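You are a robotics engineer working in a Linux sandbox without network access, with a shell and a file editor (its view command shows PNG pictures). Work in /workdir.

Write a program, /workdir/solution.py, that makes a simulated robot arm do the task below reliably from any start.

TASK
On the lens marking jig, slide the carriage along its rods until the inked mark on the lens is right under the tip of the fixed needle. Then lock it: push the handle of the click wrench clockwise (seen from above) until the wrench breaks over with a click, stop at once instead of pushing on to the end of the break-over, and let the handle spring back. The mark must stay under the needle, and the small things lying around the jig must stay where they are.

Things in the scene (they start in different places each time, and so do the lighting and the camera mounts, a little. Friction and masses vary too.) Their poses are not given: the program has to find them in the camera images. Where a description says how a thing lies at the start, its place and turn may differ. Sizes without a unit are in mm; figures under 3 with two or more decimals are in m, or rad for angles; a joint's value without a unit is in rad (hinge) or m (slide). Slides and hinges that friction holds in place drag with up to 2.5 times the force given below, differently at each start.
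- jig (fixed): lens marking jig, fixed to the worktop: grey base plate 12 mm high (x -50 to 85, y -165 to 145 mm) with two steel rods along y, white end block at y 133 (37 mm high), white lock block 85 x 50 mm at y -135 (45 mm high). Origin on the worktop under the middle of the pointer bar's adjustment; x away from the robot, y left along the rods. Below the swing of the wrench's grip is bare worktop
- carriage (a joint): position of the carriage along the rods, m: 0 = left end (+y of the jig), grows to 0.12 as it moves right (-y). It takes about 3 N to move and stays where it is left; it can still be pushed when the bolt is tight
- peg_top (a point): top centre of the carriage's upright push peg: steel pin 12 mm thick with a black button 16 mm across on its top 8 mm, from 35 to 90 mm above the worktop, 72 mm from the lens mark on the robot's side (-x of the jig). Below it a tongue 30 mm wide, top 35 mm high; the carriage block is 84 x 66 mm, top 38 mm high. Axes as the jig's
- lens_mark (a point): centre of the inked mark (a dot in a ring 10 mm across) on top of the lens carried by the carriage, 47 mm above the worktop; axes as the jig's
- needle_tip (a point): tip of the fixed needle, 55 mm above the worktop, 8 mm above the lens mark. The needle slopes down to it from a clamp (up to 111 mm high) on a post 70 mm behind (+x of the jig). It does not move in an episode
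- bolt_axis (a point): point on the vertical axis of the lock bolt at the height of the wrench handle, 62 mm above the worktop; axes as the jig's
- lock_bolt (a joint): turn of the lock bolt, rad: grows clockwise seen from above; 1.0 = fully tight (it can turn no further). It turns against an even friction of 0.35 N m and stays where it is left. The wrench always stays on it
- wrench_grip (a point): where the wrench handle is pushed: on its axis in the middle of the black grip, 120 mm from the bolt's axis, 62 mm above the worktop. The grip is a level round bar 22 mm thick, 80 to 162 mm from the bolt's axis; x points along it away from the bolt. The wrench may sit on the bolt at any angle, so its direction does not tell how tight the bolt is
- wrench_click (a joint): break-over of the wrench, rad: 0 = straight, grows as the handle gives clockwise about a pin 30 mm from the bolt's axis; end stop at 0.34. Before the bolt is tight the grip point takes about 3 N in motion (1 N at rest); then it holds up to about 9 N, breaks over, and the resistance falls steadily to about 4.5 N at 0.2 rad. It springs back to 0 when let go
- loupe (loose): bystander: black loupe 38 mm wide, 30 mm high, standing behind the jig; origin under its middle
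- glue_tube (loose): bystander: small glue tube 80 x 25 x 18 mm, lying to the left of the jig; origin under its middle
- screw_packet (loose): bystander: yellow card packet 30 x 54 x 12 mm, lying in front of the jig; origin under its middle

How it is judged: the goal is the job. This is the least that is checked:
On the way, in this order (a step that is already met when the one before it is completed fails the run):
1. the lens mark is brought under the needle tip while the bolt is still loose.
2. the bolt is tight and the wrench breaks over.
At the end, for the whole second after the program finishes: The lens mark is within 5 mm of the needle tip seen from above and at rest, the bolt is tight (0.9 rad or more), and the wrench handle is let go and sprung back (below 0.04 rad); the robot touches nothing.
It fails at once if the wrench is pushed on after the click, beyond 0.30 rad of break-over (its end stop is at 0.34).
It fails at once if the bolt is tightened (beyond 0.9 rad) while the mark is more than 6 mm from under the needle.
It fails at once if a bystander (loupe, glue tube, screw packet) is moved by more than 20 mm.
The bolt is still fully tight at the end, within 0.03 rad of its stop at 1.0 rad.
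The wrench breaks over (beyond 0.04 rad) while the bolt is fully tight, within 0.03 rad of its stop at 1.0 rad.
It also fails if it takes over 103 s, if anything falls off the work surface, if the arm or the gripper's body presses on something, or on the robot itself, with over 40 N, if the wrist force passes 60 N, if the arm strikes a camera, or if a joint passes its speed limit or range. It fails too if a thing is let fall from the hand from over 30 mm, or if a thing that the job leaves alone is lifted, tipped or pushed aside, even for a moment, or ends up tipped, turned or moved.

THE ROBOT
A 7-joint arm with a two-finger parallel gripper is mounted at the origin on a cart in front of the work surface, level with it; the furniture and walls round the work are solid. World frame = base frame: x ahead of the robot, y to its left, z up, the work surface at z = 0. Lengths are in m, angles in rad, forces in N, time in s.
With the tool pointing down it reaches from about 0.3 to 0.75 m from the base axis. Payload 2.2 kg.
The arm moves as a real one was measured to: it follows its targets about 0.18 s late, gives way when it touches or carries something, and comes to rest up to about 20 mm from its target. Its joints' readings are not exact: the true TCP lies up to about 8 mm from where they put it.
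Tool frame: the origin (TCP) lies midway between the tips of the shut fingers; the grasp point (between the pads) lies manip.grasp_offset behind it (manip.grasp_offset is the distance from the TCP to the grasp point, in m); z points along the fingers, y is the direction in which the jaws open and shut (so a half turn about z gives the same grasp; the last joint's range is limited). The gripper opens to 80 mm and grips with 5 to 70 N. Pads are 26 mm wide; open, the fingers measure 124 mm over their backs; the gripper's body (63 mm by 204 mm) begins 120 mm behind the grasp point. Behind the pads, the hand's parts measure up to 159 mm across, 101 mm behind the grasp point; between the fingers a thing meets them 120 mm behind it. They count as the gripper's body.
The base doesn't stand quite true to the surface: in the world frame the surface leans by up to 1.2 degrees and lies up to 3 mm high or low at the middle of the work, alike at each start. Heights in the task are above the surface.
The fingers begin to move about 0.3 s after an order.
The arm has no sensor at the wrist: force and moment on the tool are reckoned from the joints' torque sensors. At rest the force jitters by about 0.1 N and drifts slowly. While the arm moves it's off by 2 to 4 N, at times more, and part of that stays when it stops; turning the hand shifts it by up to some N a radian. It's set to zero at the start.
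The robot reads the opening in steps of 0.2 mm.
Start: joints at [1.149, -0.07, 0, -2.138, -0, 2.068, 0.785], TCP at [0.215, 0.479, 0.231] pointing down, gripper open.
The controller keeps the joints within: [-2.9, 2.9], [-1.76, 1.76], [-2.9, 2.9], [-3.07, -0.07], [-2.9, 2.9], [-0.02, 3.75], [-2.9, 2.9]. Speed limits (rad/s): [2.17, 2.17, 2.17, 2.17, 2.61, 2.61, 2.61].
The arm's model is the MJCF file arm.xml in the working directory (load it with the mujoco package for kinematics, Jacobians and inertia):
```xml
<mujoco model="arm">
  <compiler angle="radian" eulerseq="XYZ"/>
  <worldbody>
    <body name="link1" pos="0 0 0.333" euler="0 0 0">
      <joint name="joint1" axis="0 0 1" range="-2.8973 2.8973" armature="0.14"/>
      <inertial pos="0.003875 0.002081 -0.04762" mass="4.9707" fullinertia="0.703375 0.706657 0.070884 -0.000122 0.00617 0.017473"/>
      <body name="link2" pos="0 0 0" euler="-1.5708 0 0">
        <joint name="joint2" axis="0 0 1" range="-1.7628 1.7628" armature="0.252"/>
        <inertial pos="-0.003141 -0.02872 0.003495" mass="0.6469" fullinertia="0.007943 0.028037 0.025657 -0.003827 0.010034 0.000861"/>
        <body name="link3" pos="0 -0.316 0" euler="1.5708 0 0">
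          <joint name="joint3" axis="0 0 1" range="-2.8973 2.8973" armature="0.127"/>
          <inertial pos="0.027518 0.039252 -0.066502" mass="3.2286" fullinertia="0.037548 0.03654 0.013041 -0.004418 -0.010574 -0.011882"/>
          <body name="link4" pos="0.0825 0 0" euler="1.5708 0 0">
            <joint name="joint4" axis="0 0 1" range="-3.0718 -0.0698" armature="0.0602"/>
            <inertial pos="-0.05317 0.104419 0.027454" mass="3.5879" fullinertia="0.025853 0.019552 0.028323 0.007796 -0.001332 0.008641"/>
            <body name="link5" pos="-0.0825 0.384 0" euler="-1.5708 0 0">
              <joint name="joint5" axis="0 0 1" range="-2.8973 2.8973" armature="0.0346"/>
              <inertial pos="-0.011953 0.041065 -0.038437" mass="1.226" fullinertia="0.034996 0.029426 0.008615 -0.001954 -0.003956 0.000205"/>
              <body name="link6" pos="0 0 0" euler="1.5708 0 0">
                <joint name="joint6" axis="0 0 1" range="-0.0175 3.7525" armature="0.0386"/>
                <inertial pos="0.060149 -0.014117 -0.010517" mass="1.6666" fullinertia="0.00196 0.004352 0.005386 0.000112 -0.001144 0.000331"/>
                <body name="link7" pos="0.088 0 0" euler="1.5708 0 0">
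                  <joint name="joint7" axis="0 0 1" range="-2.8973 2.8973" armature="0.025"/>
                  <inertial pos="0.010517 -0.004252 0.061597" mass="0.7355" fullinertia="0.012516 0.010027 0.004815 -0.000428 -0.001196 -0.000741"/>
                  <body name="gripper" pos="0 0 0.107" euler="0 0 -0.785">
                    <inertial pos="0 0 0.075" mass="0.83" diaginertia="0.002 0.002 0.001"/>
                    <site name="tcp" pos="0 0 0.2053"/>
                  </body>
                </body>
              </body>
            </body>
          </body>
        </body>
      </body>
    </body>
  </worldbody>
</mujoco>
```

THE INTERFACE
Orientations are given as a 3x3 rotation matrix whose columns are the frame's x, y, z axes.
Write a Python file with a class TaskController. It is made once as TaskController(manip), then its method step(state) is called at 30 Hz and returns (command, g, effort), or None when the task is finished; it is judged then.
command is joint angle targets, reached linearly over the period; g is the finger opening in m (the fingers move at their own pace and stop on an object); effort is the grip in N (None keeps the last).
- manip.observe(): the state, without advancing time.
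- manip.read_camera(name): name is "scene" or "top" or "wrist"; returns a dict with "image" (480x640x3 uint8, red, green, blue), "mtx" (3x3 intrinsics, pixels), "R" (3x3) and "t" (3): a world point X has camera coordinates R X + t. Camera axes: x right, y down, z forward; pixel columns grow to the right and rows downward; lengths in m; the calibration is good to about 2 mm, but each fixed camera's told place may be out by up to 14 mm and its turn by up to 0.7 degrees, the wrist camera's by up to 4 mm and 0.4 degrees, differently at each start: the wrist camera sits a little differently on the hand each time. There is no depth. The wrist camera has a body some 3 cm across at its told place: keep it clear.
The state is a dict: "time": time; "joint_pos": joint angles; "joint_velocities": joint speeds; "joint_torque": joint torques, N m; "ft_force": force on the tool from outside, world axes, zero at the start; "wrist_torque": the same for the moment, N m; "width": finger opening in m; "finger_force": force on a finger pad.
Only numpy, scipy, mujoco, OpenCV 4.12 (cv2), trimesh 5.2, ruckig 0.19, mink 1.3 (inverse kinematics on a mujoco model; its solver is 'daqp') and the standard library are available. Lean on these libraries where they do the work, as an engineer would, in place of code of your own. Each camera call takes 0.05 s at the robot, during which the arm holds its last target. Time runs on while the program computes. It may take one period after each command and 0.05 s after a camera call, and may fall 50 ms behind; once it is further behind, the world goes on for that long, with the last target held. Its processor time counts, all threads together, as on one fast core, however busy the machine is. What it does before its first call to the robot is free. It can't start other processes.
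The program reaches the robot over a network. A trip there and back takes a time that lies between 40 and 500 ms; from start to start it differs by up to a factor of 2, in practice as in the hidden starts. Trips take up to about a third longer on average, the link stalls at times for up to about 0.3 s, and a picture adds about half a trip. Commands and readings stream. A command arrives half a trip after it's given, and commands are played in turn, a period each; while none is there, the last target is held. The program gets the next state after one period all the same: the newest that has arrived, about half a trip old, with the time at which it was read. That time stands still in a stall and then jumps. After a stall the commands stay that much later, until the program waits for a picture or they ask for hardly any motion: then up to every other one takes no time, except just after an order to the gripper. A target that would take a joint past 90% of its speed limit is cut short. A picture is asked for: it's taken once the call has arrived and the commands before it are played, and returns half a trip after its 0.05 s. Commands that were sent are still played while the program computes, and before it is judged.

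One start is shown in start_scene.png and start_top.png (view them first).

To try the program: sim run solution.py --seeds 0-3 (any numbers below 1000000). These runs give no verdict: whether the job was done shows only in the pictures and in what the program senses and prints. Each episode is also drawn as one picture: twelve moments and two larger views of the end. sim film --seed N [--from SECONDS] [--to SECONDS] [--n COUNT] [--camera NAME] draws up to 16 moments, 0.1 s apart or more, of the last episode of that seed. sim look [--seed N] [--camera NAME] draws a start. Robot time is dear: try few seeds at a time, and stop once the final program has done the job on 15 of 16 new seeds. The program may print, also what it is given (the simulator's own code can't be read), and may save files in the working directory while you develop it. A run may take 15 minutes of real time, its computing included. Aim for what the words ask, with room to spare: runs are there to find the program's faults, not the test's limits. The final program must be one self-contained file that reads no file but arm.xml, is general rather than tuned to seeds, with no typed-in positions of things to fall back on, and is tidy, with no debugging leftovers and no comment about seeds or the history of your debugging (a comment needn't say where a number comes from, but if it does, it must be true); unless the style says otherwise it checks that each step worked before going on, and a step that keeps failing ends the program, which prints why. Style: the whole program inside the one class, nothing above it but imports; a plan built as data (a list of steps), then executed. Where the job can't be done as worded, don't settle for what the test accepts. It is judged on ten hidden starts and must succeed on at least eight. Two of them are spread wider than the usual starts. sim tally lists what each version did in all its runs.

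View /workdir/start_scene.png

View /workdir/start_top.png

```bash
cd /workdir; ls -la; sim --help; sim run --help; sim look --help; sim film --help; nproc; python -V
```

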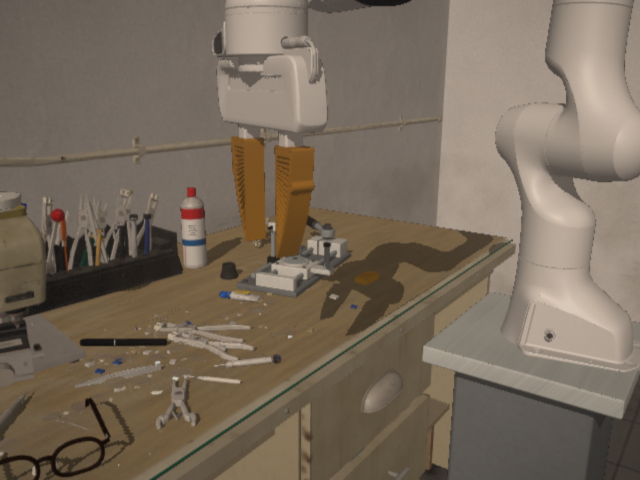

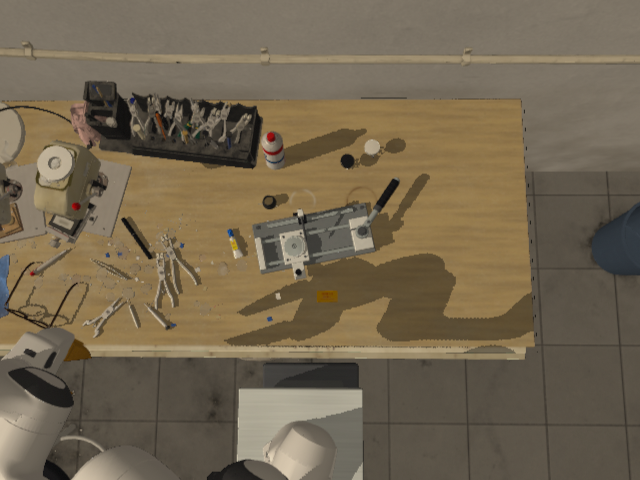

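```text
total 712
drwxr-xr-x  3 agent agent   4096 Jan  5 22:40 .
drwxr-xr-x 23 root  root    4096 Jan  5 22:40 ..
-rw-r--r--  1 agent agent   2537 Jan  1  1970 arm.xml
drwxr-xr-x  2 agent agent   4096 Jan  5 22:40 pics
-rw-r--r--  1 agent agent 369507 Jan  1  1970 start_scene.png
-rw-r--r--  1 agent agent 336703 Jan  1  1970 start_top.png
usage: sim [-h] {run,look,film,tally} ...

positional arguments:
  {run,look,film,tally}

options:
  -h, --help            show this help message and exit
usage: sim run [-h] [--seeds SEEDS] [--film] program

positional arguments:
  program

options:
  -h, --help     show this help message and exit
  --seeds SEEDS
  --film
usage: sim look [-h] [--seed SEED] [--camera CAMERA]

options:
  -h, --help       show this help message and exit
  --seed SEED
  --camera CAMERA
usage: sim film [-h] [--seed SEED] [--from START] [--to STOP] [--n N]
                [--camera CAMERA]

options:
  -h, --help       show this help message and exit
  --seed SEED
  --from START
  --to STOP
  --n N
  --camera CAMERA
4
Python 3.13.15
```

```bash
cd /workdir; for s in 0 1 2 3 4 5 6 7; do sim look --seed $s --camera top; done; sim look --seed 0 --camera wrist; ls pics; sim tally
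```

```text
picture: /workdir/pics/look_1.png
picture: /workdir/pics/look_2.png
picture: /workdir/pics/look_3.png
picture: /workdir/pics/look_4.png
picture: /workdir/pics/look_5.png
picture: /workdir/pics/look_6.png
picture: /workdir/pics/look_7.png
picture: /workdir/pics/look_8.png
picture: /workdir/pics/look_9.png
look_1.png
look_2.png
look_3.png
look_4.png
look_5.png
look_6.png
look_7.png
look_8.png
look_9.png
no runs yet
```

```bash
cd /workdir; for s in 8 9 10 11 12 13 14 15; do sim look --seed $s --camera top; done >/dev/null; python -c "
import cv2,numpy as np
ims=[cv2.imread(f'pics/look_{i}.png') for i in list(range(1,9))+list(range(10,18))]
print(ims[0].shape)
ims=[cv2.resize(i[110:350,190:490],None,fx=1.6,fy=1.6,interpolation=cv2.INTER_CUBIC) for i in ims]
cv2.imwrite('m.png',np.vstack([np.hstack(ims[i:i+4]) for i in range(0,16,4)]))"
```

View /workdir/m.png

View /workdir/pics/look_9.png

```text
(480, 640, 3)
```

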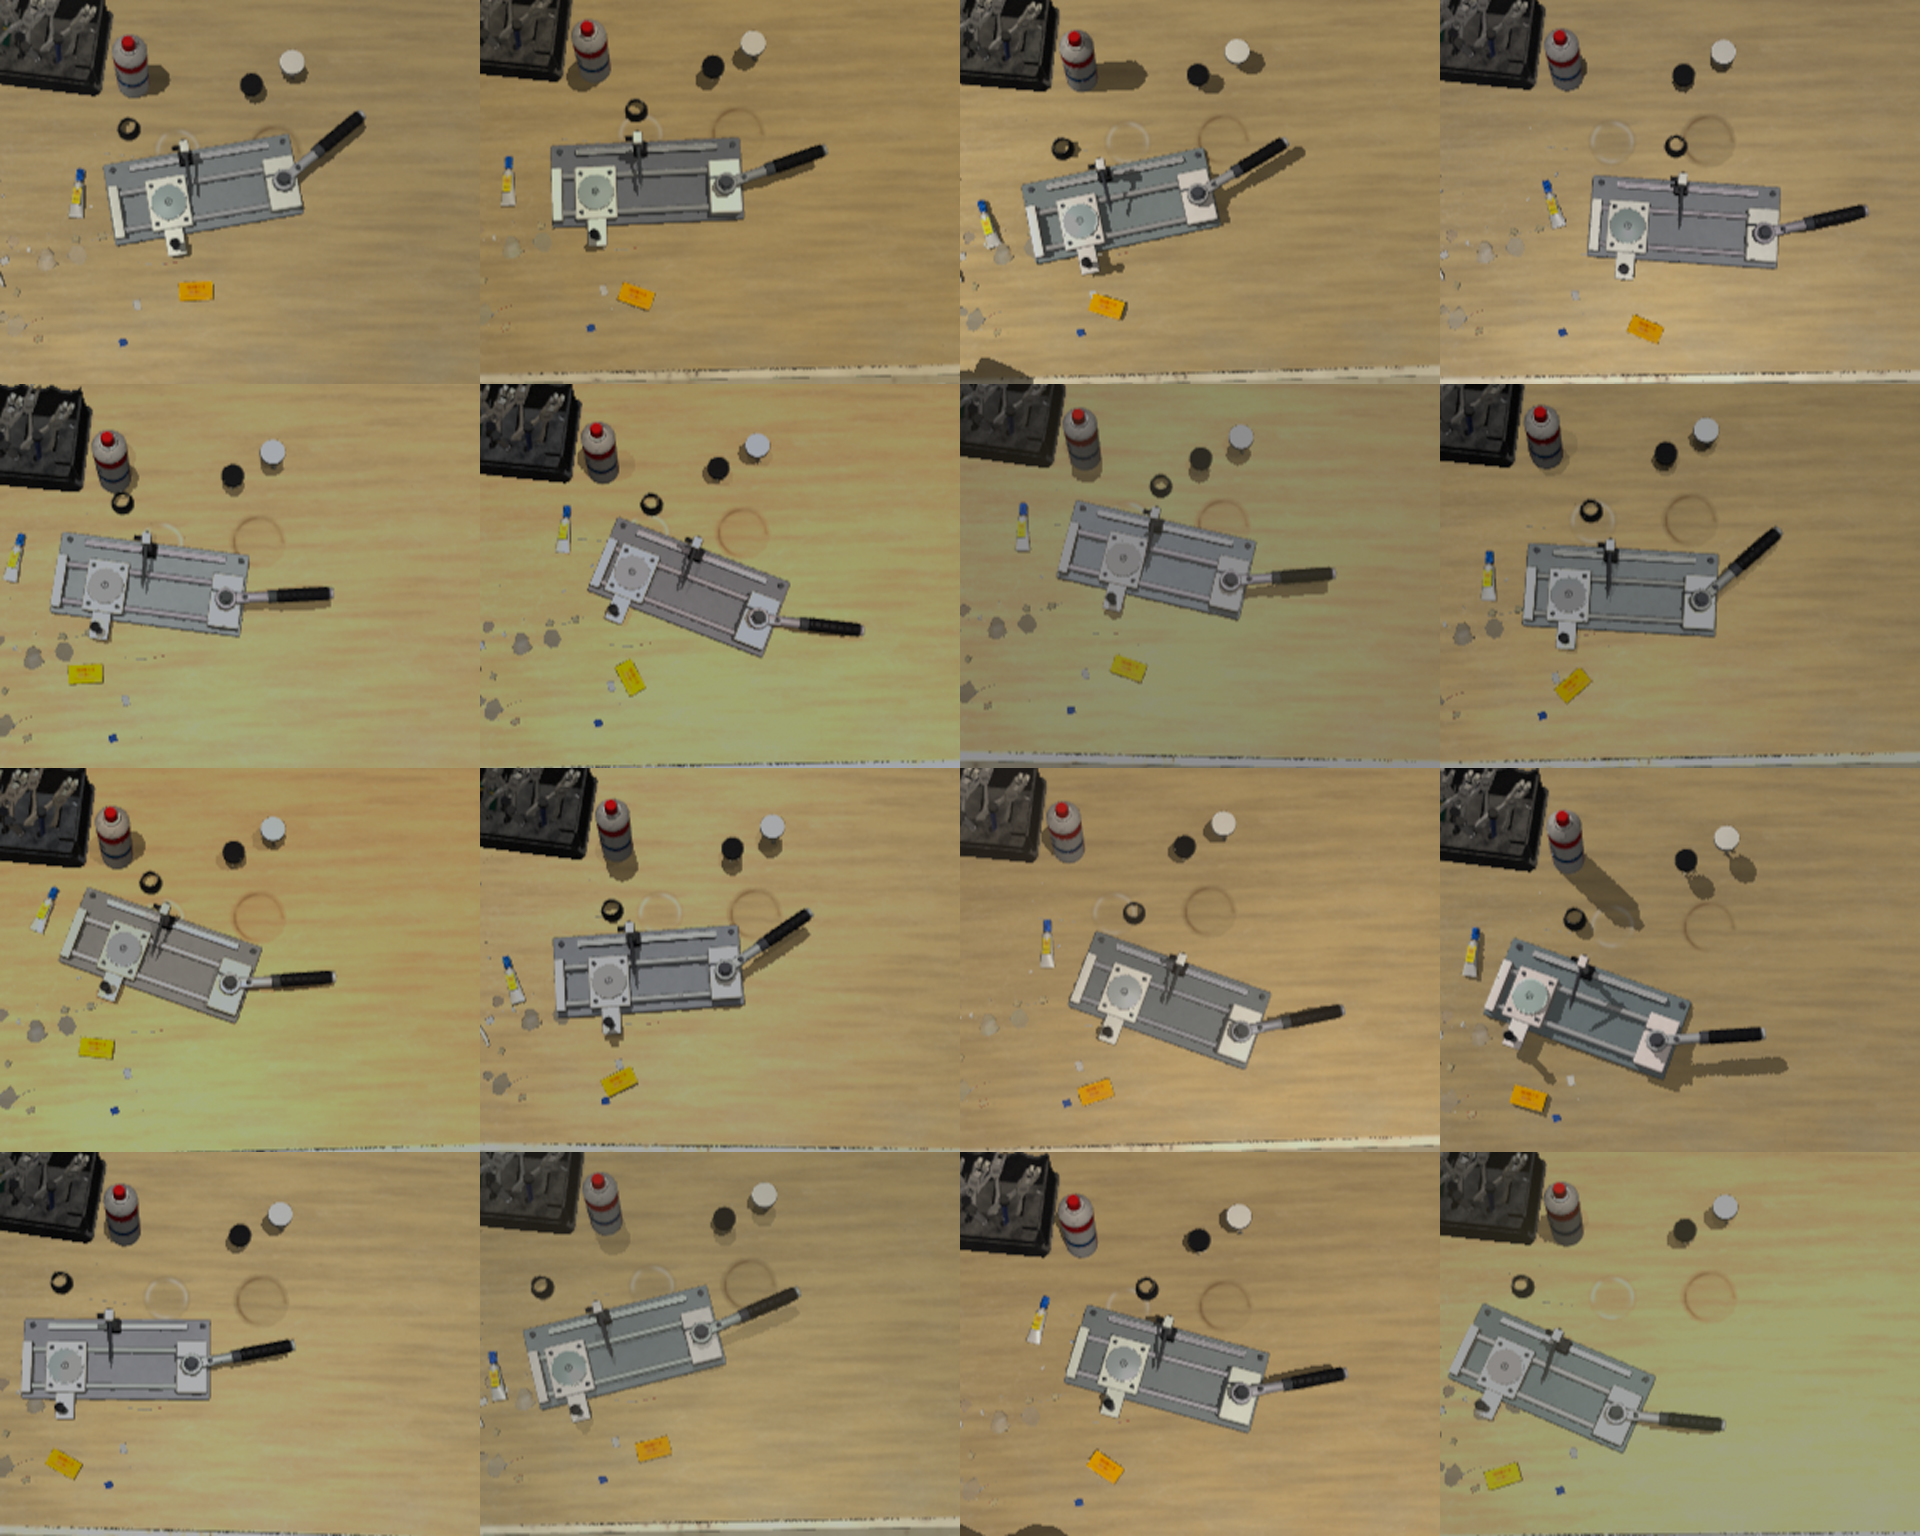

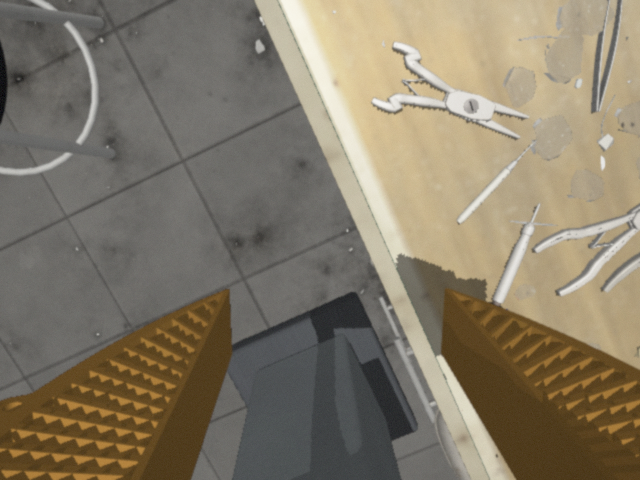

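```bash
cd /workdir; mkdir -p d; cat > p0.py <<'E'
import numpy as np, pickle, time
class TaskController:
    def __init__(s, m):
        s.m=m; s.n=0
    def step(s, st):
        m=s.m
        if s.n==0:
            print(st, m.grasp_offset, [a for a in dir(m) if not a.startswith('_')])
            d={}
            for c in ('top','scene','wrist'):
                d[c]=m.read_camera(c); print(c, m.observe()['time'], d[c]['mtx'], d[c]['R'], -d[c]['R'].T@d[c]['t'], d[c].keys())
            d['st']=st
            pickle.dump(d,open('d/p0.pkl','wb'))
            s.q=st['joint_pos']
        s.n+=1
        print(round(st['time'],3),end=' ')
        if s.n>10: return None
        return s.q,0.08,None
E
sim run p0.py --seeds 0; python -c "
import mujoco,pickle,numpy as np
np.set_printoptions(precision=4,suppress=True)
d=pickle.load(open('d/p0.pkl','rb'))
m=mujoco.MjModel.from_xml_path('arm.xml');D=mujoco.MjData(m);D.qpos[:]=d['st']['joint_pos'];mujoco.mj_forward(m,D)
R=D.site_xmat[0].reshape(3,3);p=D.site_xpos[0];print(R,p)
w=d['wrist'];print(R.T@w['R'].T,R.T@(-w['R'].T@w['t']-p))"
```

```text
seed 0: ran (3.22 s)
  peaks (forces smoothed over 0.04 s; joint_speed as a share of its limit): {'wrist_N': 0.13, 'joint_speed': 0.01}
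  printed:
    {'time': 0.0, 'joint_pos': array([ 1.14899842e+00, -6.54463952e-02,  3.38244968e-06, -2.13758712e+00,
           -3.76427417e-07,  2.06806297e+00,  7.85003032e-01]), 'joint_velocities': array([-1.17331576e-03, -7.30600943e-04, -9.21648336e-04, -1.38153872e-06,
            7.19798807e-04,  1.52144400e-03,  1.08024588e-04]), 'joint_torque': array([-4.19666368e-01, -2.80716771e+01, -4.32327078e-01,  2.31481406e+01,
            5.57582349e-01,  2.52978140e+00,  2.79355785e-02]), 'ft_force': array([0., 0., 0.]), 'wrist_torque': array([-0.00137056, -0.00088653, -0.00206154]), 'finger_force': 0.0, 'width': 0.080535} 0.0189 ['IKError', 'grasp_offset', 'observe', 'read_camera']
    top 0.325 [[548.86735184   0.         320.34825494]
     [  0.         548.86735184 241.0301916 ]
     [  0.           0.           1.        ]] [[-0.00296116 -0.99993501  0.01100959]
     [-0.99005163  0.00138277 -0.14069777]
     [ 0.1406734  -0.01131669 -0.98999138]] [ 0.3455047  -0.03707219  1.4235185 ] dict_keys(['image', 'mtx', 'R', 't'])
    scene 0.7667 [[608.1110651    0.         313.6317372 ]
     [  0.         608.1110651  234.85335818]
     [  0.           0.           1.        ]] [[-0.83958439 -0.54320749 -0.00486537]
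     [-0.13655533  0.2197125  -0.96596017]
     [ 0.52578578 -0.81034069 -0.25864507]] [-0.2210823   1.0116078   0.42230823] dict_keys(['image', 'mtx', 'R', 't'])
    wrist 1.2667 [[515.83023051   0.         309.3546534 ]
     [  0.         515.83023051 251.27827792]
     [  0.           0.           1.        ]] [[ 9.12635554e-01 -4.08774194e-01  6.62973239e-05]
     [-3.96820604e-01 -8.85908825e-01  2.40206083e-01]
     [-9.81313147e-02 -2.19246920e-01 -9.70721913e-01]] [0.23565727 0.54697099 0.41388928] dict_keys(['image', 'mtx', 'R', 't'])
    0.0 1.275 1.308 1.342 1.375 1.425 1.458 1.5 1.533 1.567 1.583 
seed 0 drawn, picture: /workdir/pics/film_1_0.png
1 run
[[ 0.4094  0.9124 -0.0017]
 [ 0.9123 -0.4094 -0.0037]
 [-0.0041 -0.     -1.    ]] [0.2148 0.4788 0.2289]
[[ 0.0007 -0.9717 -0.2362]
 [ 1.      0.0006  0.0002]
 [-0.0001 -0.2362  0.9717]] [ 0.07   -0.0089 -0.1853]
```

```bash
cd /workdir; cat > base.py <<'E'
import pickle, os
import cv2, mujoco, numpy as np
from scipy.spatial.transform import Rotation
class TaskController:
    DT=1/30
    def __init__(s, m):
        s.m=m; cv2.setNumThreads(1)
        s.model=mujoco.MjModel.from_xml_path('arm.xml'); s.data=mujoco.MjData(s.model)
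        s.g=0.08; s.eff=None; s.gen=None; s.log=[]; s.pics=[]
    def step(s, st):
        s.st=st
        if s.gen is None:
            s.q=st['joint_pos'].copy(); s.p,R=s.fk(s.q); s.yaw=np.arctan2(R[1,0],R[0,0]); s.gen=s.run()
        try: next(s.gen)
        except StopIteration:
            pickle.dump(dict(log=s.log,pics=s.pics),open('d/probe_%d.pkl'%len(os.listdir('d')),'wb')); return None
        s.log.append(dict(st,q=s.q.copy(),p=s.p.copy(),tcp=s.fk(st['joint_pos'])[0]))
        return s.q,s.g,s.eff
    def fk(s,q):
        s.data.qpos[:]=q; mujoco.mj_kinematics(s.model,s.data); mujoco.mj_comPos(s.model,s.data)
        return s.data.site_xpos[0].copy(), s.data.site_xmat[0].reshape(3,3).copy()
    def ik(s,p,yaw):
        c,n=np.cos(yaw),np.sin(yaw); Rt=np.array([[c,n,0],[n,-c,0],[0,0,-1]]); q=s.q.copy(); J=np.zeros((6,7))
        for _ in range(6):
            x,R=s.fk(q); mujoco.mj_jacSite(s.model,s.data,J[:3],J[3:],0)
            e=np.r_[p-x,Rotation.from_matrix(Rt@R.T).as_rotvec()]
            J[:,2]=0
            q+=J.T@np.linalg.solve(J@J.T+1e-6*np.eye(6),e)
        return q
    def move(s,p,yaw,T):
        p0,y0=s.p.copy(),s.yaw; n=int(T*30)
        for i in range(1,n+1):
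            u=i/n; u=u*u*(3-2*u)
            s.p=p0+u*(np.array(p)-p0); s.yaw=y0+u*(yaw-y0); s.q=s.ik(s.p,s.yaw); yield
    def wait(s,T):
        for _ in range(int(T*30)): yield
    def pic(s,n):
        c=s.m.read_camera(n); c['st']=s.m.observe(); s.pics.append(c); return c
    @staticmethod
    def rot(a): return np.array([[np.cos(a),-np.sin(a)],[np.sin(a),np.cos(a)]])
    @classmethod
    def ortho(s,cam,pose,z,xr,yr,res):
        R=s.rot(pose[2]); o=pose[:2]+R@[xr[1],yr[1]]
        A=np.array([[*(-res*R[:,1]),0],[*(-res*R[:,0]),0],[*o,z]]).T
        H=cam['R']@A; H[:,2]+=cam['t']
        return cv2.warpPerspective(cam['image'],cam['mtx']@H,(round((yr[1]-yr[0])/res)+1,round((xr[1]-xr[0])/res)+1),flags=cv2.INTER_LINEAR|cv2.WARP_INVERSE_MAP).astype(np.float32)
    @classmethod
    def coarse(s,cam):
        res=.003
        im=s.ortho(cam,np.zeros(3),.02,(.1,.95),(-.55,.55),res)
        w=(im[...,0]+im[...,1])/2; k=np.median((im[...,2]/(w+1))[70:210,80:290])
        f=im[...,2]-k*w
        X,Y=np.meshgrid(*(np.arange(60,-61,-1)*res,np.arange(70,-71,-1)*res),indexing='ij')
        best=(-1,)
        for a in np.radians(np.arange(-45,46,2.)):
            x=np.cos(a)*X+np.sin(a)*Y; y=-np.sin(a)*X+np.cos(a)*Y
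            t=((x>-.05)&(x<.085)&(y>-.165)&(y<.145)).astype(np.float32)
            r=cv2.matchTemplate(f,t,cv2.TM_CCOEFF_NORMED); _,v,_,l=cv2.minMaxLoc(r)
            if v>best[0]: best=(v,np.array([.95-(l[1]+60)*res,.55-(l[0]+70)*res,a]))
        return best
    def run(s):
        v,J=s.coarse(s.pic('top')); print(v,J)
        W=lambda x,y,z: np.r_[J[:2]+s.rot(J[2])@[x,y],z]
        yield from s.move(W(-.03,0,.22),J[2],3); yield from s.wait(1); s.pic('wrist')
        yield from s.move(W(-.05,.04,.14),J[2],1.5); yield from s.wait(1); s.pic('wrist')
        yield from s.move(W(-.03,-.19,.16),J[2],2); yield from s.wait(1); s.pic('wrist')
        s.g=0
        yield from s.move(W(-.06,-.19,.10),J[2],1); yield from s.wait(1); s.pic('wrist')
        yield from s.move(W(.06,-.24,.11),J[2]+1.3,2); yield from s.wait(1); s.pic('wrist')
        yield from s.move(W(-.04,-.25,.11),J[2]+.5,8); yield from s.wait(1); s.pic('wrist')
        for i in range(5):
            yield from s.move(s.p+[-.006,0,0],s.yaw-.05,.4); yield from s.wait(.6)
E
python -c "
import cv2,pickle,numpy as np,time
from base import TaskController as T
c=pickle.load(open('d/p0.pkl','rb'))['top']
for i in list(range(1,9))+list(range(10,18)):
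    c['image']=cv2.imread(f'pics/look_{i}.png')[...,::-1].copy(); t=time.time();print(T.coarse(c),time.time()-t)
"; sim run base.py --seeds 0; ls d
```

```text
(0.8029452562332153, array([ 0.56      , -0.035     ,  0.15707963])) 0.08730792999267578
(0.813703179359436, array([0.572     , 0.025     , 0.05235988])) 0.06934475898742676
(0.7870649695396423, array([0.536    , 0.028    , 0.2268928])) 0.0666811466217041
(0.8063597083091736, array([ 0.509     , -0.101     , -0.05235988])) 0.0728449821472168
(0.8229307532310486, array([ 0.545     ,  0.055     , -0.12217305])) 0.0760042667388916
(0.7702504396438599, array([ 0.545     , -0.038     , -0.36651914])) 0.07229137420654297
(0.832438051700592, array([ 0.587    , -0.023    , -0.2268928])) 0.07613253593444824
(0.8093741536140442, array([ 0.536     ,  0.004     , -0.05235988])) 0.07449936866760254
(0.7656858563423157, array([ 0.569     ,  0.04      , -0.33161256])) 0.07504415512084961
(0.8108406066894531, array([0.539     , 0.019     , 0.08726646])) 0.07607030868530273
(0.8023334741592407, array([ 0.497     , -0.041     , -0.33161256])) 0.0723259449005127
(0.7683542966842651, array([ 0.485     ,  0.064     , -0.36651914])) 0.07814216613769531
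(0.806135892868042, array([0.533     , 0.106     , 0.01745329])) 0.07419991493225098
(0.8268411159515381, array([0.551     , 0.055     , 0.26179939])) 0.07042503356933594
(0.7970786690711975, array([ 0.521     , -0.035     , -0.26179939])) 0.07445645332336426
(0.7978076934814453, array([ 0.509     ,  0.121     , -0.40142573])) 0.0729668140411377
seed 0: ran (33.51 s, 0.07 s of it while the program computed)
  peaks (forces smoothed over 0.04 s; joint_speed as a share of its limit): {'wrist_N': 0.66, 'joint_speed': 0.36}
  printed:
    0.8024229407310486 [ 0.56       -0.035       0.15707963]
seed 0 drawn, picture: /workdir/pics/film_2_0.png
1 run
p0.pkl
probe_1.pkl
```

```bash
cd /workdir; python -c "import matplotlib; print(1)"; python -c "
import cv2,pickle,numpy as np
d=pickle.load(open('d/probe_1.pkl','rb'))
ims=[p['image'][...,::-1] for p in d['pics'][1:]]
cv2.imwrite('m.png',np.vstack([np.hstack(ims[:3]),np.hstack(ims[3:])]))
np.set_printoptions(precision=2,suppress=True,linewidth=200)
for l in d['log'][::8]: print(round(l['time'],2),l['p']*1e3,(l['tcp']-l['p'])*1e3,l['ft_force'],(l['joint_pos']-l['q'])*1e3)
"
```

View /workdir/m.png

```text
0.0 [214.96 478.59 228.85] [-0.12  0.19  0.  ] [0. 0. 0.] [ 0.35  3.81  0.    5.39  0.01 -5.65 -0.02]
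0.67 [223.67 464.27 228.61] [-8.83 14.52  0.25] [-0.11 -0.23  0.04] [ 27.18  31.09  -0.    37.38   0.01 -10.36  -0.6 ]
0.96 [244.36 430.28 228.03] [-29.2   47.69   0.04] [-0.07  0.08 -0.02] [ 93.53  91.75  -0.03 104.67   0.01 -18.66   1.89]
1.2 [274.35 380.99 227.19] [-49.15  86.4   -3.62] [-0.07  1.8  -0.93] [175.2  164.14  -0.11 173.1    0.01 -24.9   15.2 ]
1.49 [310.99 320.78 226.16] [-58.84 108.95  -4.69] [ 0.29  0.88 -1.02] [240.14 183.03  -0.91 183.69   0.01 -26.97  45.83]
1.76 [351.62 254.02 225.02] [-71.37 127.76  -2.12] [ 0.37  1.42 -1.85] [314.21 149.62  -2.4  148.94   0.01 -27.75  87.06]
2.01 [393.58 185.07 223.84] [-80.41 141.29  -1.49] [ 0.1   0.32 -0.68] [368.87  81.86  -2.66  81.64   0.01 -29.39 113.53]
2.25 [434.21 118.31 222.7 ] [-84.12 145.29  -0.91] [ 1.46 -0.6  -0.11] [382.41 -11.15  -3.44  -7.     0.   -31.86 113.36]
2.52 [470.86  58.1  221.67] [-80.88 135.1   -0.24] [ 3.09 -0.87 -0.16] [ 340.48 -100.28   -3.75  -95.18    0.01  -27.81   87.05]
2.83 [500.85   8.81 220.83] [-72.71 104.51  -0.44] [ 2.93 -2.44  0.5 ] [ 244.53 -166.92   -3.83 -171.72    0.01   -4.9    44.78]
3.09 [521.53 -25.18 220.25] [-60.51  80.    -0.31] [ 2.99 -2.11 -0.57] [ 170.11 -166.95   -3.83 -181.41    0.01    8.38   20.12]
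3.35 [530.25 -39.5  220.  ] [-39.77  48.19  -1.7 ] [ 3.73 -3.95 -0.29] [  95.72 -114.52   -3.83 -133.38    0.01   12.74    9.98]
3.62 [530.37 -39.69 220.  ] [-16.24  14.37  -3.85] [ 4.33 -4.86 -1.4 ] [ 29.23 -43.17  -3.84 -59.87   0.01  12.8    9.46]
3.89 [530.37 -39.69 220.  ] [-4.83  0.86 -5.43] [ 4.27 -4.12 -0.32] [  4.73  -7.01  -3.83 -22.27   0.01  12.8    9.47]
4.16 [530.37 -39.69 220.  ] [-3.29  0.54 -5.43] [ 3.61 -2.83 -0.13] [  4.34  -2.98  -3.83 -17.63   0.01  12.8    9.46]
4.42 [530.33 -39.64 219.88] [-3.18  0.48 -5.23] [ 3.61 -2.9  -0.64] [  4.24  -2.96  -3.83 -17.13   0.01  12.48   9.37]
5.19 [527.66 -35.91 211.68] [-0.51 -3.25  2.97] [ 3.42 -3.18 -0.46] [-2.42 -2.39 -3.83  5.56  0.01 -9.64  2.71]
5.45 [522.04 -28.04 194.37] [  5.11 -11.12  20.26] [ 3.49 -3.14 -0.34] [-16.7   -3.33  -3.83  51.42   0.01 -56.46 -11.58]
5.7 [515.21 -18.48 173.36] [ 10.86 -20.01  37.8 ] [ 4.61 -4.53 -0.75] [ -34.49   -2.84   -2.71  102.45    0.01 -113.7   -29.38]
5.99 [508.92  -9.7  154.03] [ 12.63 -22.09  39.6 ] [ 4.64 -2.88  0.28] [ -40.51   -2.28   -1.32  111.83    0.01 -128.61  -46.19]
6.25 [504.94  -4.13 141.78] [ 10.03 -18.47  30.67] [ 4.31 -3.6  -0.63] [ -34.38   -3.31   -1.31   87.76    0.01 -106.69  -49.66]
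6.52 [504.36  -3.31 140.  ] [  3.9  -10.36  13.06] [ 4.32 -3.75 -0.36] [-19.02   3.05  -1.31  45.81   0.01 -58.88 -35.26]
6.78 [504.36  -3.31 140.  ] [-0.74 -4.88  0.62] [ 3.37 -3.56 -0.6 ] [ -8.4    9.7   -1.31  18.11   0.01 -25.69 -24.85]
7.04 [504.36  -3.31 140.  ] [-1.69 -4.1  -1.5 ] [ 3.78 -3.15 -0.4 ] [ -6.88  10.76  -1.31  13.3    0.01 -20.28 -23.39]
7.33 [504.36  -3.31 140.  ] [-1.61 -4.1  -1.48] [ 3.86 -2.95 -0.36] [ -6.88  10.75  -1.31  13.29   0.01 -20.05 -23.38]
8.04 [505.92  -9.59 140.56] [-3.17  2.17 -2.04] [ 4.1  -2.86 -0.39] [  5.5    7.13  -1.31   7.19   0.01 -17.55 -11.01]
8.32 [512.05 -34.22 142.76] [-9.29 26.8  -4.23] [ 4.08 -3.07 -0.29] [ 53.27  -9.18  -1.31 -19.44   0.01  -7.21  36.77]
8.58 [521.34 -71.59 146.09] [-18.3   62.01  -7.49] [ 4.21 -2.47 -0.91] [118.72 -39.98  -1.31 -67.89   0.01  11.46 106.5 ]
8.84 [ 532.23 -115.33  150.  ] [-27.25  83.54  -9.96] [ 3.96 -2.55 -0.32] [ 151.83  -82.53   -1.31 -130.98    0.01   36.59  160.71]
9.12 [ 543.11 -159.08  153.91] [-26.55  85.61  -9.59] [ 4.2  -2.81  0.01] [ 144.97 -110.27   -1.32 -172.25    0.01   65.22  156.78]
9.38 [ 552.4  -196.45  157.24] [-22.43  79.99 -10.13] [ 4.27 -3.18 -1.41] [ 126.7  -119.54   -1.32 -193.65    0.01   91.14  138.82]
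9.62 [ 558.53 -221.08  159.44] [-19.04  66.32  -9.22] [ 5.08 -3.9  -0.53] [  98.9  -111.59   -1.32 -183.9     0.01   90.48  111.44]
9.93 [ 560.09 -227.35  160.  ] [-10.22  33.23  -6.75] [ 4.42 -3.87  1.08] [  47.61  -64.8    -1.33 -113.86    0.01   66.4    60.92]
10.18 [ 560.09 -227.35  160.  ] [-3.5   9.46 -4.9 ] [ 4.72 -3.93 -0.39] [ 13.83 -26.14  -1.33 -54.75   0.01  45.48  27.42]
10.46 [ 560.09 -227.35  160.  ] [ 0.25  0.85 -5.28] [ 4.51 -2.66 -0.42] [  2.83  -6.2   -1.33 -27.38   0.01  37.04  17.19]
10.72 [ 560.09 -227.35  160.  ] [ 0.53  0.74 -5.3 ] [ 4.31 -2.87  0.22] [  2.84  -4.98  -1.33 -25.6    0.01  36.03  17.18]
11.44 [ 558.65 -227.58  157.08] [ 1.99  0.96 -2.34] [ 3.82 -3.04 -0.25] [  4.08  -4.87  -1.33 -17.28   0.01  27.83  18.43]
11.7 [ 549.66 -229.01  138.88] [10.98  2.38 15.86] [ 3.86 -2.94 -0.22] [ 11.99  -6.05  -1.33  31.87   0.01 -22.5   26.34]
11.99 [ 538.14 -230.83  115.56] [21.83  4.38 36.92] [ 5.   -3.52 -0.18] [ 22.29  -8.44  -1.33  89.99   0.01 -86.76  36.04]
12.26 [ 530.84 -231.99  100.76] [18.79  5.1  34.98] [ 3.4  -2.72 -0.01] [  21.92   -2.39   -1.33  100.92    0.01 -114.51   35.28]
12.5 [ 530.46 -232.05  100.  ] [ 9.41  3.07 15.09] [ 6.21 -3.41  0.11] [ 12.63   5.98  -1.33  56.82   0.01 -64.79  26.18]
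12.78 [ 530.46 -232.05  100.  ] [ 0.64  2.3  -1.37] [ 5.37 -2.52 -0.64] [  5.51  12.76  -1.33  19.     0.01 -23.02  19.24]
13.06 [ 530.46 -232.05  100.  ] [-0.09  2.34 -2.65] [ 5.76 -3.94  0.21] [  5.07  12.98  -1.33  15.5    0.01 -19.25  18.86]
13.32 [ 530.46 -232.05  100.  ] [-0.05  2.33 -2.64] [ 5.57 -4.08  0.3 ] [  5.07  12.98  -1.33  15.5    0.01 -19.13  18.86]
14.08 [ 536.6  -233.53  100.49] [-6.19  3.81 -3.12] [ 5.17 -3.87  0.43] [  3.19  -2.49  -1.33  -8.78   0.01 -10.32  80.15]
14.36 [ 552.62 -237.42  101.75] [-22.18   7.68  -4.38] [ 5.13 -3.86  0.19] [ -1.52 -43.33  -1.33 -73.6    0.01  13.79 233.61]
14.62 [ 574.93 -242.82  103.52] [-42.42  12.19  -5.22] [ 3.57 -3.48 -0.99] [  -7.67  -99.67   -1.33 -162.95    0.01   50.35  373.39]
14.89 [ 599.94 -248.88  105.5 ] [-51.21  11.4   -4.5 ] [ 3.54 -2.18 -0.19] [ -14.04 -138.06   -1.1  -227.31    0.01   94.32  459.53]
15.14 [ 624.05 -254.72  107.41] [-53.96  11.03  -6.08] [ 1.14 -1.46 -0.65] [ -16.19 -156.35   -0.23 -267.89    0.01  127.1   501.14]
15.41 [ 643.67 -259.48  108.96] [-49.04  10.31  -5.52] [ 0.14 -0.18 -1.08] [ -13.66 -151.56    0.04 -263.08    0.01  126.62  451.76]
15.68 [ 655.2  -262.27  109.87] [-36.7    7.36  -4.78] [-0.36  0.83 -0.29] [ -10.33 -120.89    0.15 -214.13    0.01  107.04  328.53]
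15.96 [ 656.81 -262.66  110.  ] [-17.24   2.69  -4.2 ] [-1.55  0.88  0.08] [  -5.82  -61.32    0.16 -115.67    0.01   66.8   140.79]
16.2 [ 656.81 -262.66  110.  ] [-5.65 -0.14 -4.42] [-2.27 -0.04 -0.23] [ -3.34 -23.26   0.17 -53.48   0.01  42.35  40.05]
16.49 [ 656.81 -262.66  110.  ] [-1.63 -1.2  -5.17] [-2.95  0.67 -0.48] [ -2.6   -9.07   0.16 -31.99   0.01  35.23  16.38]
16.75 [ 656.81 -262.66  110.  ] [-1.42 -1.28 -4.82] [-3.21  1.1  -0.67] [ -2.59  -8.83   0.16 -30.68   0.01  34.25  15.19]
17.48 [ 656.63 -262.71  110.  ] [-1.24 -1.23 -4.8 ] [-3.09  0.8  -0.92] [ -2.43  -8.34   0.16 -29.79   0.01  33.85  13.78]
17.77 [ 655.85 -262.91  110.  ] [-0.46 -1.03 -4.8 ] [-3.07  0.84 -0.94] [ -1.76  -6.16   0.16 -26.19   0.01  32.42   8.08]
18.02 [ 654.5  -263.26  110.  ] [ 0.89 -0.67 -4.8 ] [-3.13  0.85 -0.98] [ -0.58  -2.41   0.16 -19.96   0.01  29.93  -1.83]
18.3 [ 652.63 -263.76  110.  ] [ 2.76 -0.18 -4.8 ] [-2.93  0.74 -0.91] [  1.06   2.78   0.16 -11.34   0.01  26.51 -15.63]
18.55 [ 650.27 -264.38  110.  ] [ 5.12  0.44 -4.8 ] [-3.01  0.74 -0.86] [  3.14   9.27   0.16  -0.6    0.01  22.26 -32.99]
18.83 [ 647.46 -265.11  110.  ] [ 7.93  1.17 -4.8 ] [-3.08  0.79 -0.92] [  5.61  16.9    0.16  12.01   0.01  17.28 -52.42]
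19.07 [ 644.26 -265.95  110.  ] [10.82  1.24 -4.8 ] [-1.76 -0.36 -0.77] [  7.3   25.51   0.16  26.23   0.01  11.67 -62.69]
19.38 [ 640.7  -266.89  110.  ] [13.43  0.2  -4.95] [-2.91  0.49 -1.67] [  7.4   34.98   0.16  41.49   0.01   5.57 -66.18]
19.64 [ 636.82 -267.91  110.  ] [15.02 -0.03 -6.64] [-1.2   1.89  0.67] [  8.07  45.14   0.16  54.48   0.01  -0.95 -70.95]
19.89 [ 632.68 -268.99  110.  ] [16.54 -0.14 -8.58] [-1.52  0.94 -0.06] [  8.85  55.67   0.16  67.52   0.01  -7.77 -76.81]
20.18 [ 628.31 -270.14  110.  ] [16.53 -0.05 -9.07] [-0.73  1.09  0.09] [  9.1   59.93   0.17  74.05   0.01 -14.81 -78.65]
20.44 [ 623.75 -271.34  110.  ] [16.04  0.48 -8.4 ] [ 0.24 -0.04 -0.6 ] [  9.67  60.39   0.16  77.29   0.01 -21.98 -82.41]
20.71 [ 619.06 -272.57  110.  ] [15.16  1.03 -8.11] [-0.07  1.2  -0.85] [ 10.05  60.86   0.16  79.71   0.01 -29.21 -84.79]
20.98 [ 614.26 -273.83  110.  ] [14.2   1.55 -7.83] [-0.62  1.04 -0.28] [ 10.33  61.18   0.16  81.82   0.01 -36.29 -86.49]
21.21 [ 609.42 -275.1   110.  ] [14.77  1.79 -7.69] [-0.36  1.02  1.03] [ 11.15  62.67   0.16  84.47   0.01 -38.52 -91.82]
21.49 [ 604.56 -276.38  110.  ] [14.55  1.71 -7.76] [-0.19  1.49 -1.  ] [ 11.06  61.85   0.16  82.58   0.01 -37.68 -90.08]
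21.77 [ 599.74 -277.64  110.  ] [14.23  1.61 -7.73] [ 1.24  1.48 -0.48] [ 10.87  60.61   0.16  80.28   0.01 -36.76 -87.64]
22.04 [ 594.99 -278.89  110.  ] [14.1   1.57 -7.7 ] [0.35 0.86 0.01] [ 10.89  59.9    0.16  78.84   0.01 -36.18 -86.77]
22.15 [ 590.36 -280.1   110.  ] [16.76  2.26 -7.69] [ 0.94  0.44 -0.55] [  13.65   65.81    0.16   88.08    0.01  -39.56 -105.95]
22.56 [ 585.89 -281.28  110.  ] [14.24  1.69 -7.55] [ 1.56 -0.29 -0.78] [ 11.43  59.39   0.16  77.8    0.01 -36.07 -91.76]
22.82 [ 581.63 -282.4   110.  ] [15.7   2.31 -7.58] [ 1.72  1.46 -0.3 ] [ 13.36  62.02   0.16  81.57   0.01 -37.08 -98.02]
23.07 [ 577.61 -283.45  110.  ] [15.5   1.99 -7.73] [ 1.67 -1.64  0.13] [ 12.94  61.88   0.16  80.63   0.01 -36.49 -96.97]
23.37 [ 573.89 -284.43  110.  ] [14.34  1.65 -7.57] [ 1.47  0.25 -0.43] [ 11.85  58.79   0.16  75.82   0.01 -34.86 -89.28]
23.62 [ 570.5  -285.32  110.  ] [13.66  1.55 -7.54] [ 1.68 -1.27 -1.23] [ 11.37  56.93   0.16  72.7    0.01 -33.7  -84.59]
23.91 [ 567.49 -286.11  110.  ] [12.48  1.26 -7.52] [ 1.89 -0.05 -1.07] [ 10.27  54.1    0.16  68.05   0.01 -32.   -76.55]
24.06 [ 564.9  -286.79  110.  ] [13.    1.42 -7.5 ] [ 2.63 -0.7  -2.03] [ 10.92  55.05   0.16  69.43   0.01 -32.48 -80.41]
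24.41 [ 562.78 -287.35  110.  ] [10.71  0.88 -7.45] [ 2.56 -1.55  0.44] [  8.64  49.79   0.16  61.11   0.01 -29.52 -64.51]
24.69 [ 561.16 -287.77  110.  ] [ 9.6   0.69 -7.37] [1.32 0.47 0.22] [  7.64  47.08   0.16  56.95   0.01 -28.14 -57.44]
24.97 [ 560.09 -288.05  110.  ] [ 8.22  0.37 -7.42] [ 2.19 -0.65 -0.42] [  6.23  44.1    0.17  52.08   0.01 -26.33 -47.37]
25.21 [ 559.62 -288.17  110.  ] [ 6.78 -0.   -7.37] [ 2.23 -0.41 -1.19] [  4.71  40.93   0.16  47.22   0.01 -24.68 -37.85]
25.47 [ 559.6  -288.18  110.  ] [ 5.27 -0.32 -7.32] [ 3.05 -0.75 -0.38] [  3.18  37.5    0.16  41.97   0.01 -22.89 -27.45]
25.77 [ 559.6  -288.18  110.  ] [ 4.13 -0.53 -7.29] [ 2.76 -0.94  1.03] [  2.06  34.92   0.16  38.02   0.01 -21.55 -19.95]
26.02 [ 559.6  -288.18  110.  ] [ 3.75 -0.56 -7.26] [ 2.7  -0.88  1.23] [  1.75  33.98   0.16  36.64   0.01 -21.12 -17.74]
26.3 [ 559.6  -288.18  110.  ] [ 3.72 -0.54 -7.26] [ 2.8  -1.08  0.95] [  1.75  33.88   0.16  36.47   0.01 -21.04 -17.52]
26.92 [ 555.16 -288.18  110.  ] [ 8.16 -0.54 -7.27] [ 2.71 -1.29  0.95] [  5.01  44.8    0.16  53.25   0.01 -26.91 -51.29]
27.34 [ 553.6  -288.18  110.  ] [ 9.72 -0.54 -7.27] [ 2.79 -1.23  0.98] [  6.15  48.6    0.16  59.08   0.01 -28.94 -63.1 ]
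27.59 [ 553.6  -288.18  110.  ] [ 8.44 -0.66 -7.58] [ 2.49 -0.27  0.72] [  5.07  45.93   0.16  54.     0.01 -26.43 -46.37]
27.86 [ 553.16 -288.18  110.  ] [ 4.74 -0.95 -7.5 ] [ 2.07 -0.93 -0.33] [  1.97  37.37   0.16  40.91   0.01 -22.34 -24.15]
28.13 [ 548.05 -288.18  110.  ] [ 9.1  -0.75 -6.99] [ 1.93 -0.94 -0.11] [  5.52  46.75   0.16  56.55   0.01 -28.31 -60.08]
28.41 [ 547.6  -288.18  110.  ] [ 9.   -0.67 -7.35] [ 3.26 -1.07 -0.16] [  5.56  46.89   0.16  55.7    0.01 -27.28 -53.81]
28.66 [ 547.6  -288.18  110.  ] [ 5.16 -0.87 -7.71] [ 4.46 -0.46 -0.32] [  2.44  38.57   0.16  41.82   0.01 -22.18 -23.86]
28.94 [ 546.05 -288.18  110.  ] [ 5.11 -0.76 -6.97] [ 3.42 -0.38 -0.13] [  2.58  37.05   0.16  41.45   0.01 -23.09 -29.89]
29.18 [ 541.6  -288.18  110.  ] [ 9.48 -0.71 -7.05] [ 3.23 -0.7  -0.37] [  5.97  47.6    0.16  57.22   0.01 -28.31 -63.19]
29.47 [ 541.6  -288.18  110.  ] [ 8.1  -0.68 -7.53] [ 4.21 -1.27 -1.08] [  4.99  44.92   0.16  51.7    0.01 -25.49 -44.21]
29.71 [ 541.6  -288.18  110.  ] [ 4.39 -0.9  -7.49] [ 4.28 -1.57 -1.39] [  1.88  36.48   0.16  38.86   0.01 -21.5  -21.2 ]
29.99 [ 538.6  -288.18  110.  ] [ 6.51 -0.73 -6.94] [ 3.5  -0.62 -0.66] [  3.76  40.27   0.16  46.02   0.01 -24.56 -40.59]
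30.15 [ 535.6  -288.18  110.  ] [ 9.47 -0.7  -7.02] [ 3.6  -0.76 -0.44] [  6.09  47.41   0.16  56.57   0.01 -27.99 -63.09]
30.53 [ 535.6  -288.18  110.  ] [ 7.74 -0.65 -7.5 ] [ 3.97 -2.12 -0.2 ] [  4.85  44.04   0.16  50.04   0.01 -25.04 -44.25]
30.77 [ 535.6  -288.18  110.  ] [ 5.16 -0.81 -7.42] [ 3.28 -1.62  0.47] [  2.65  37.97   0.16  40.95   0.01 -22.05 -24.59]
31.04 [ 531.16 -288.18  110.  ] [ 8.02 -0.68 -7.  ] [ 3.79 -2.35  0.43] [  5.11  43.92   0.16  50.94   0.01 -26.06 -51.61]
31.34 [ 529.6  -288.18  110.  ] [ 9.39 -0.62 -7.11] [ 3.9  -2.44  0.52] [  6.28  47.16   0.16  55.43   0.01 -27.23 -59.61]
31.59 [ 529.6  -288.18  110.  ] [ 6.28 -0.79 -7.63] [ 3.33 -2.34 -0.01] [  3.62  40.97   0.15  44.56   0.01 -22.87 -30.85]
Traceback (most recent call last):
  File "<string>", line 1, in <module>
    import matplotlib; print(1)
    ^^^^^^^^^^^^^^^^^
ModuleNotFoundError: No module named 'matplotlib'
```

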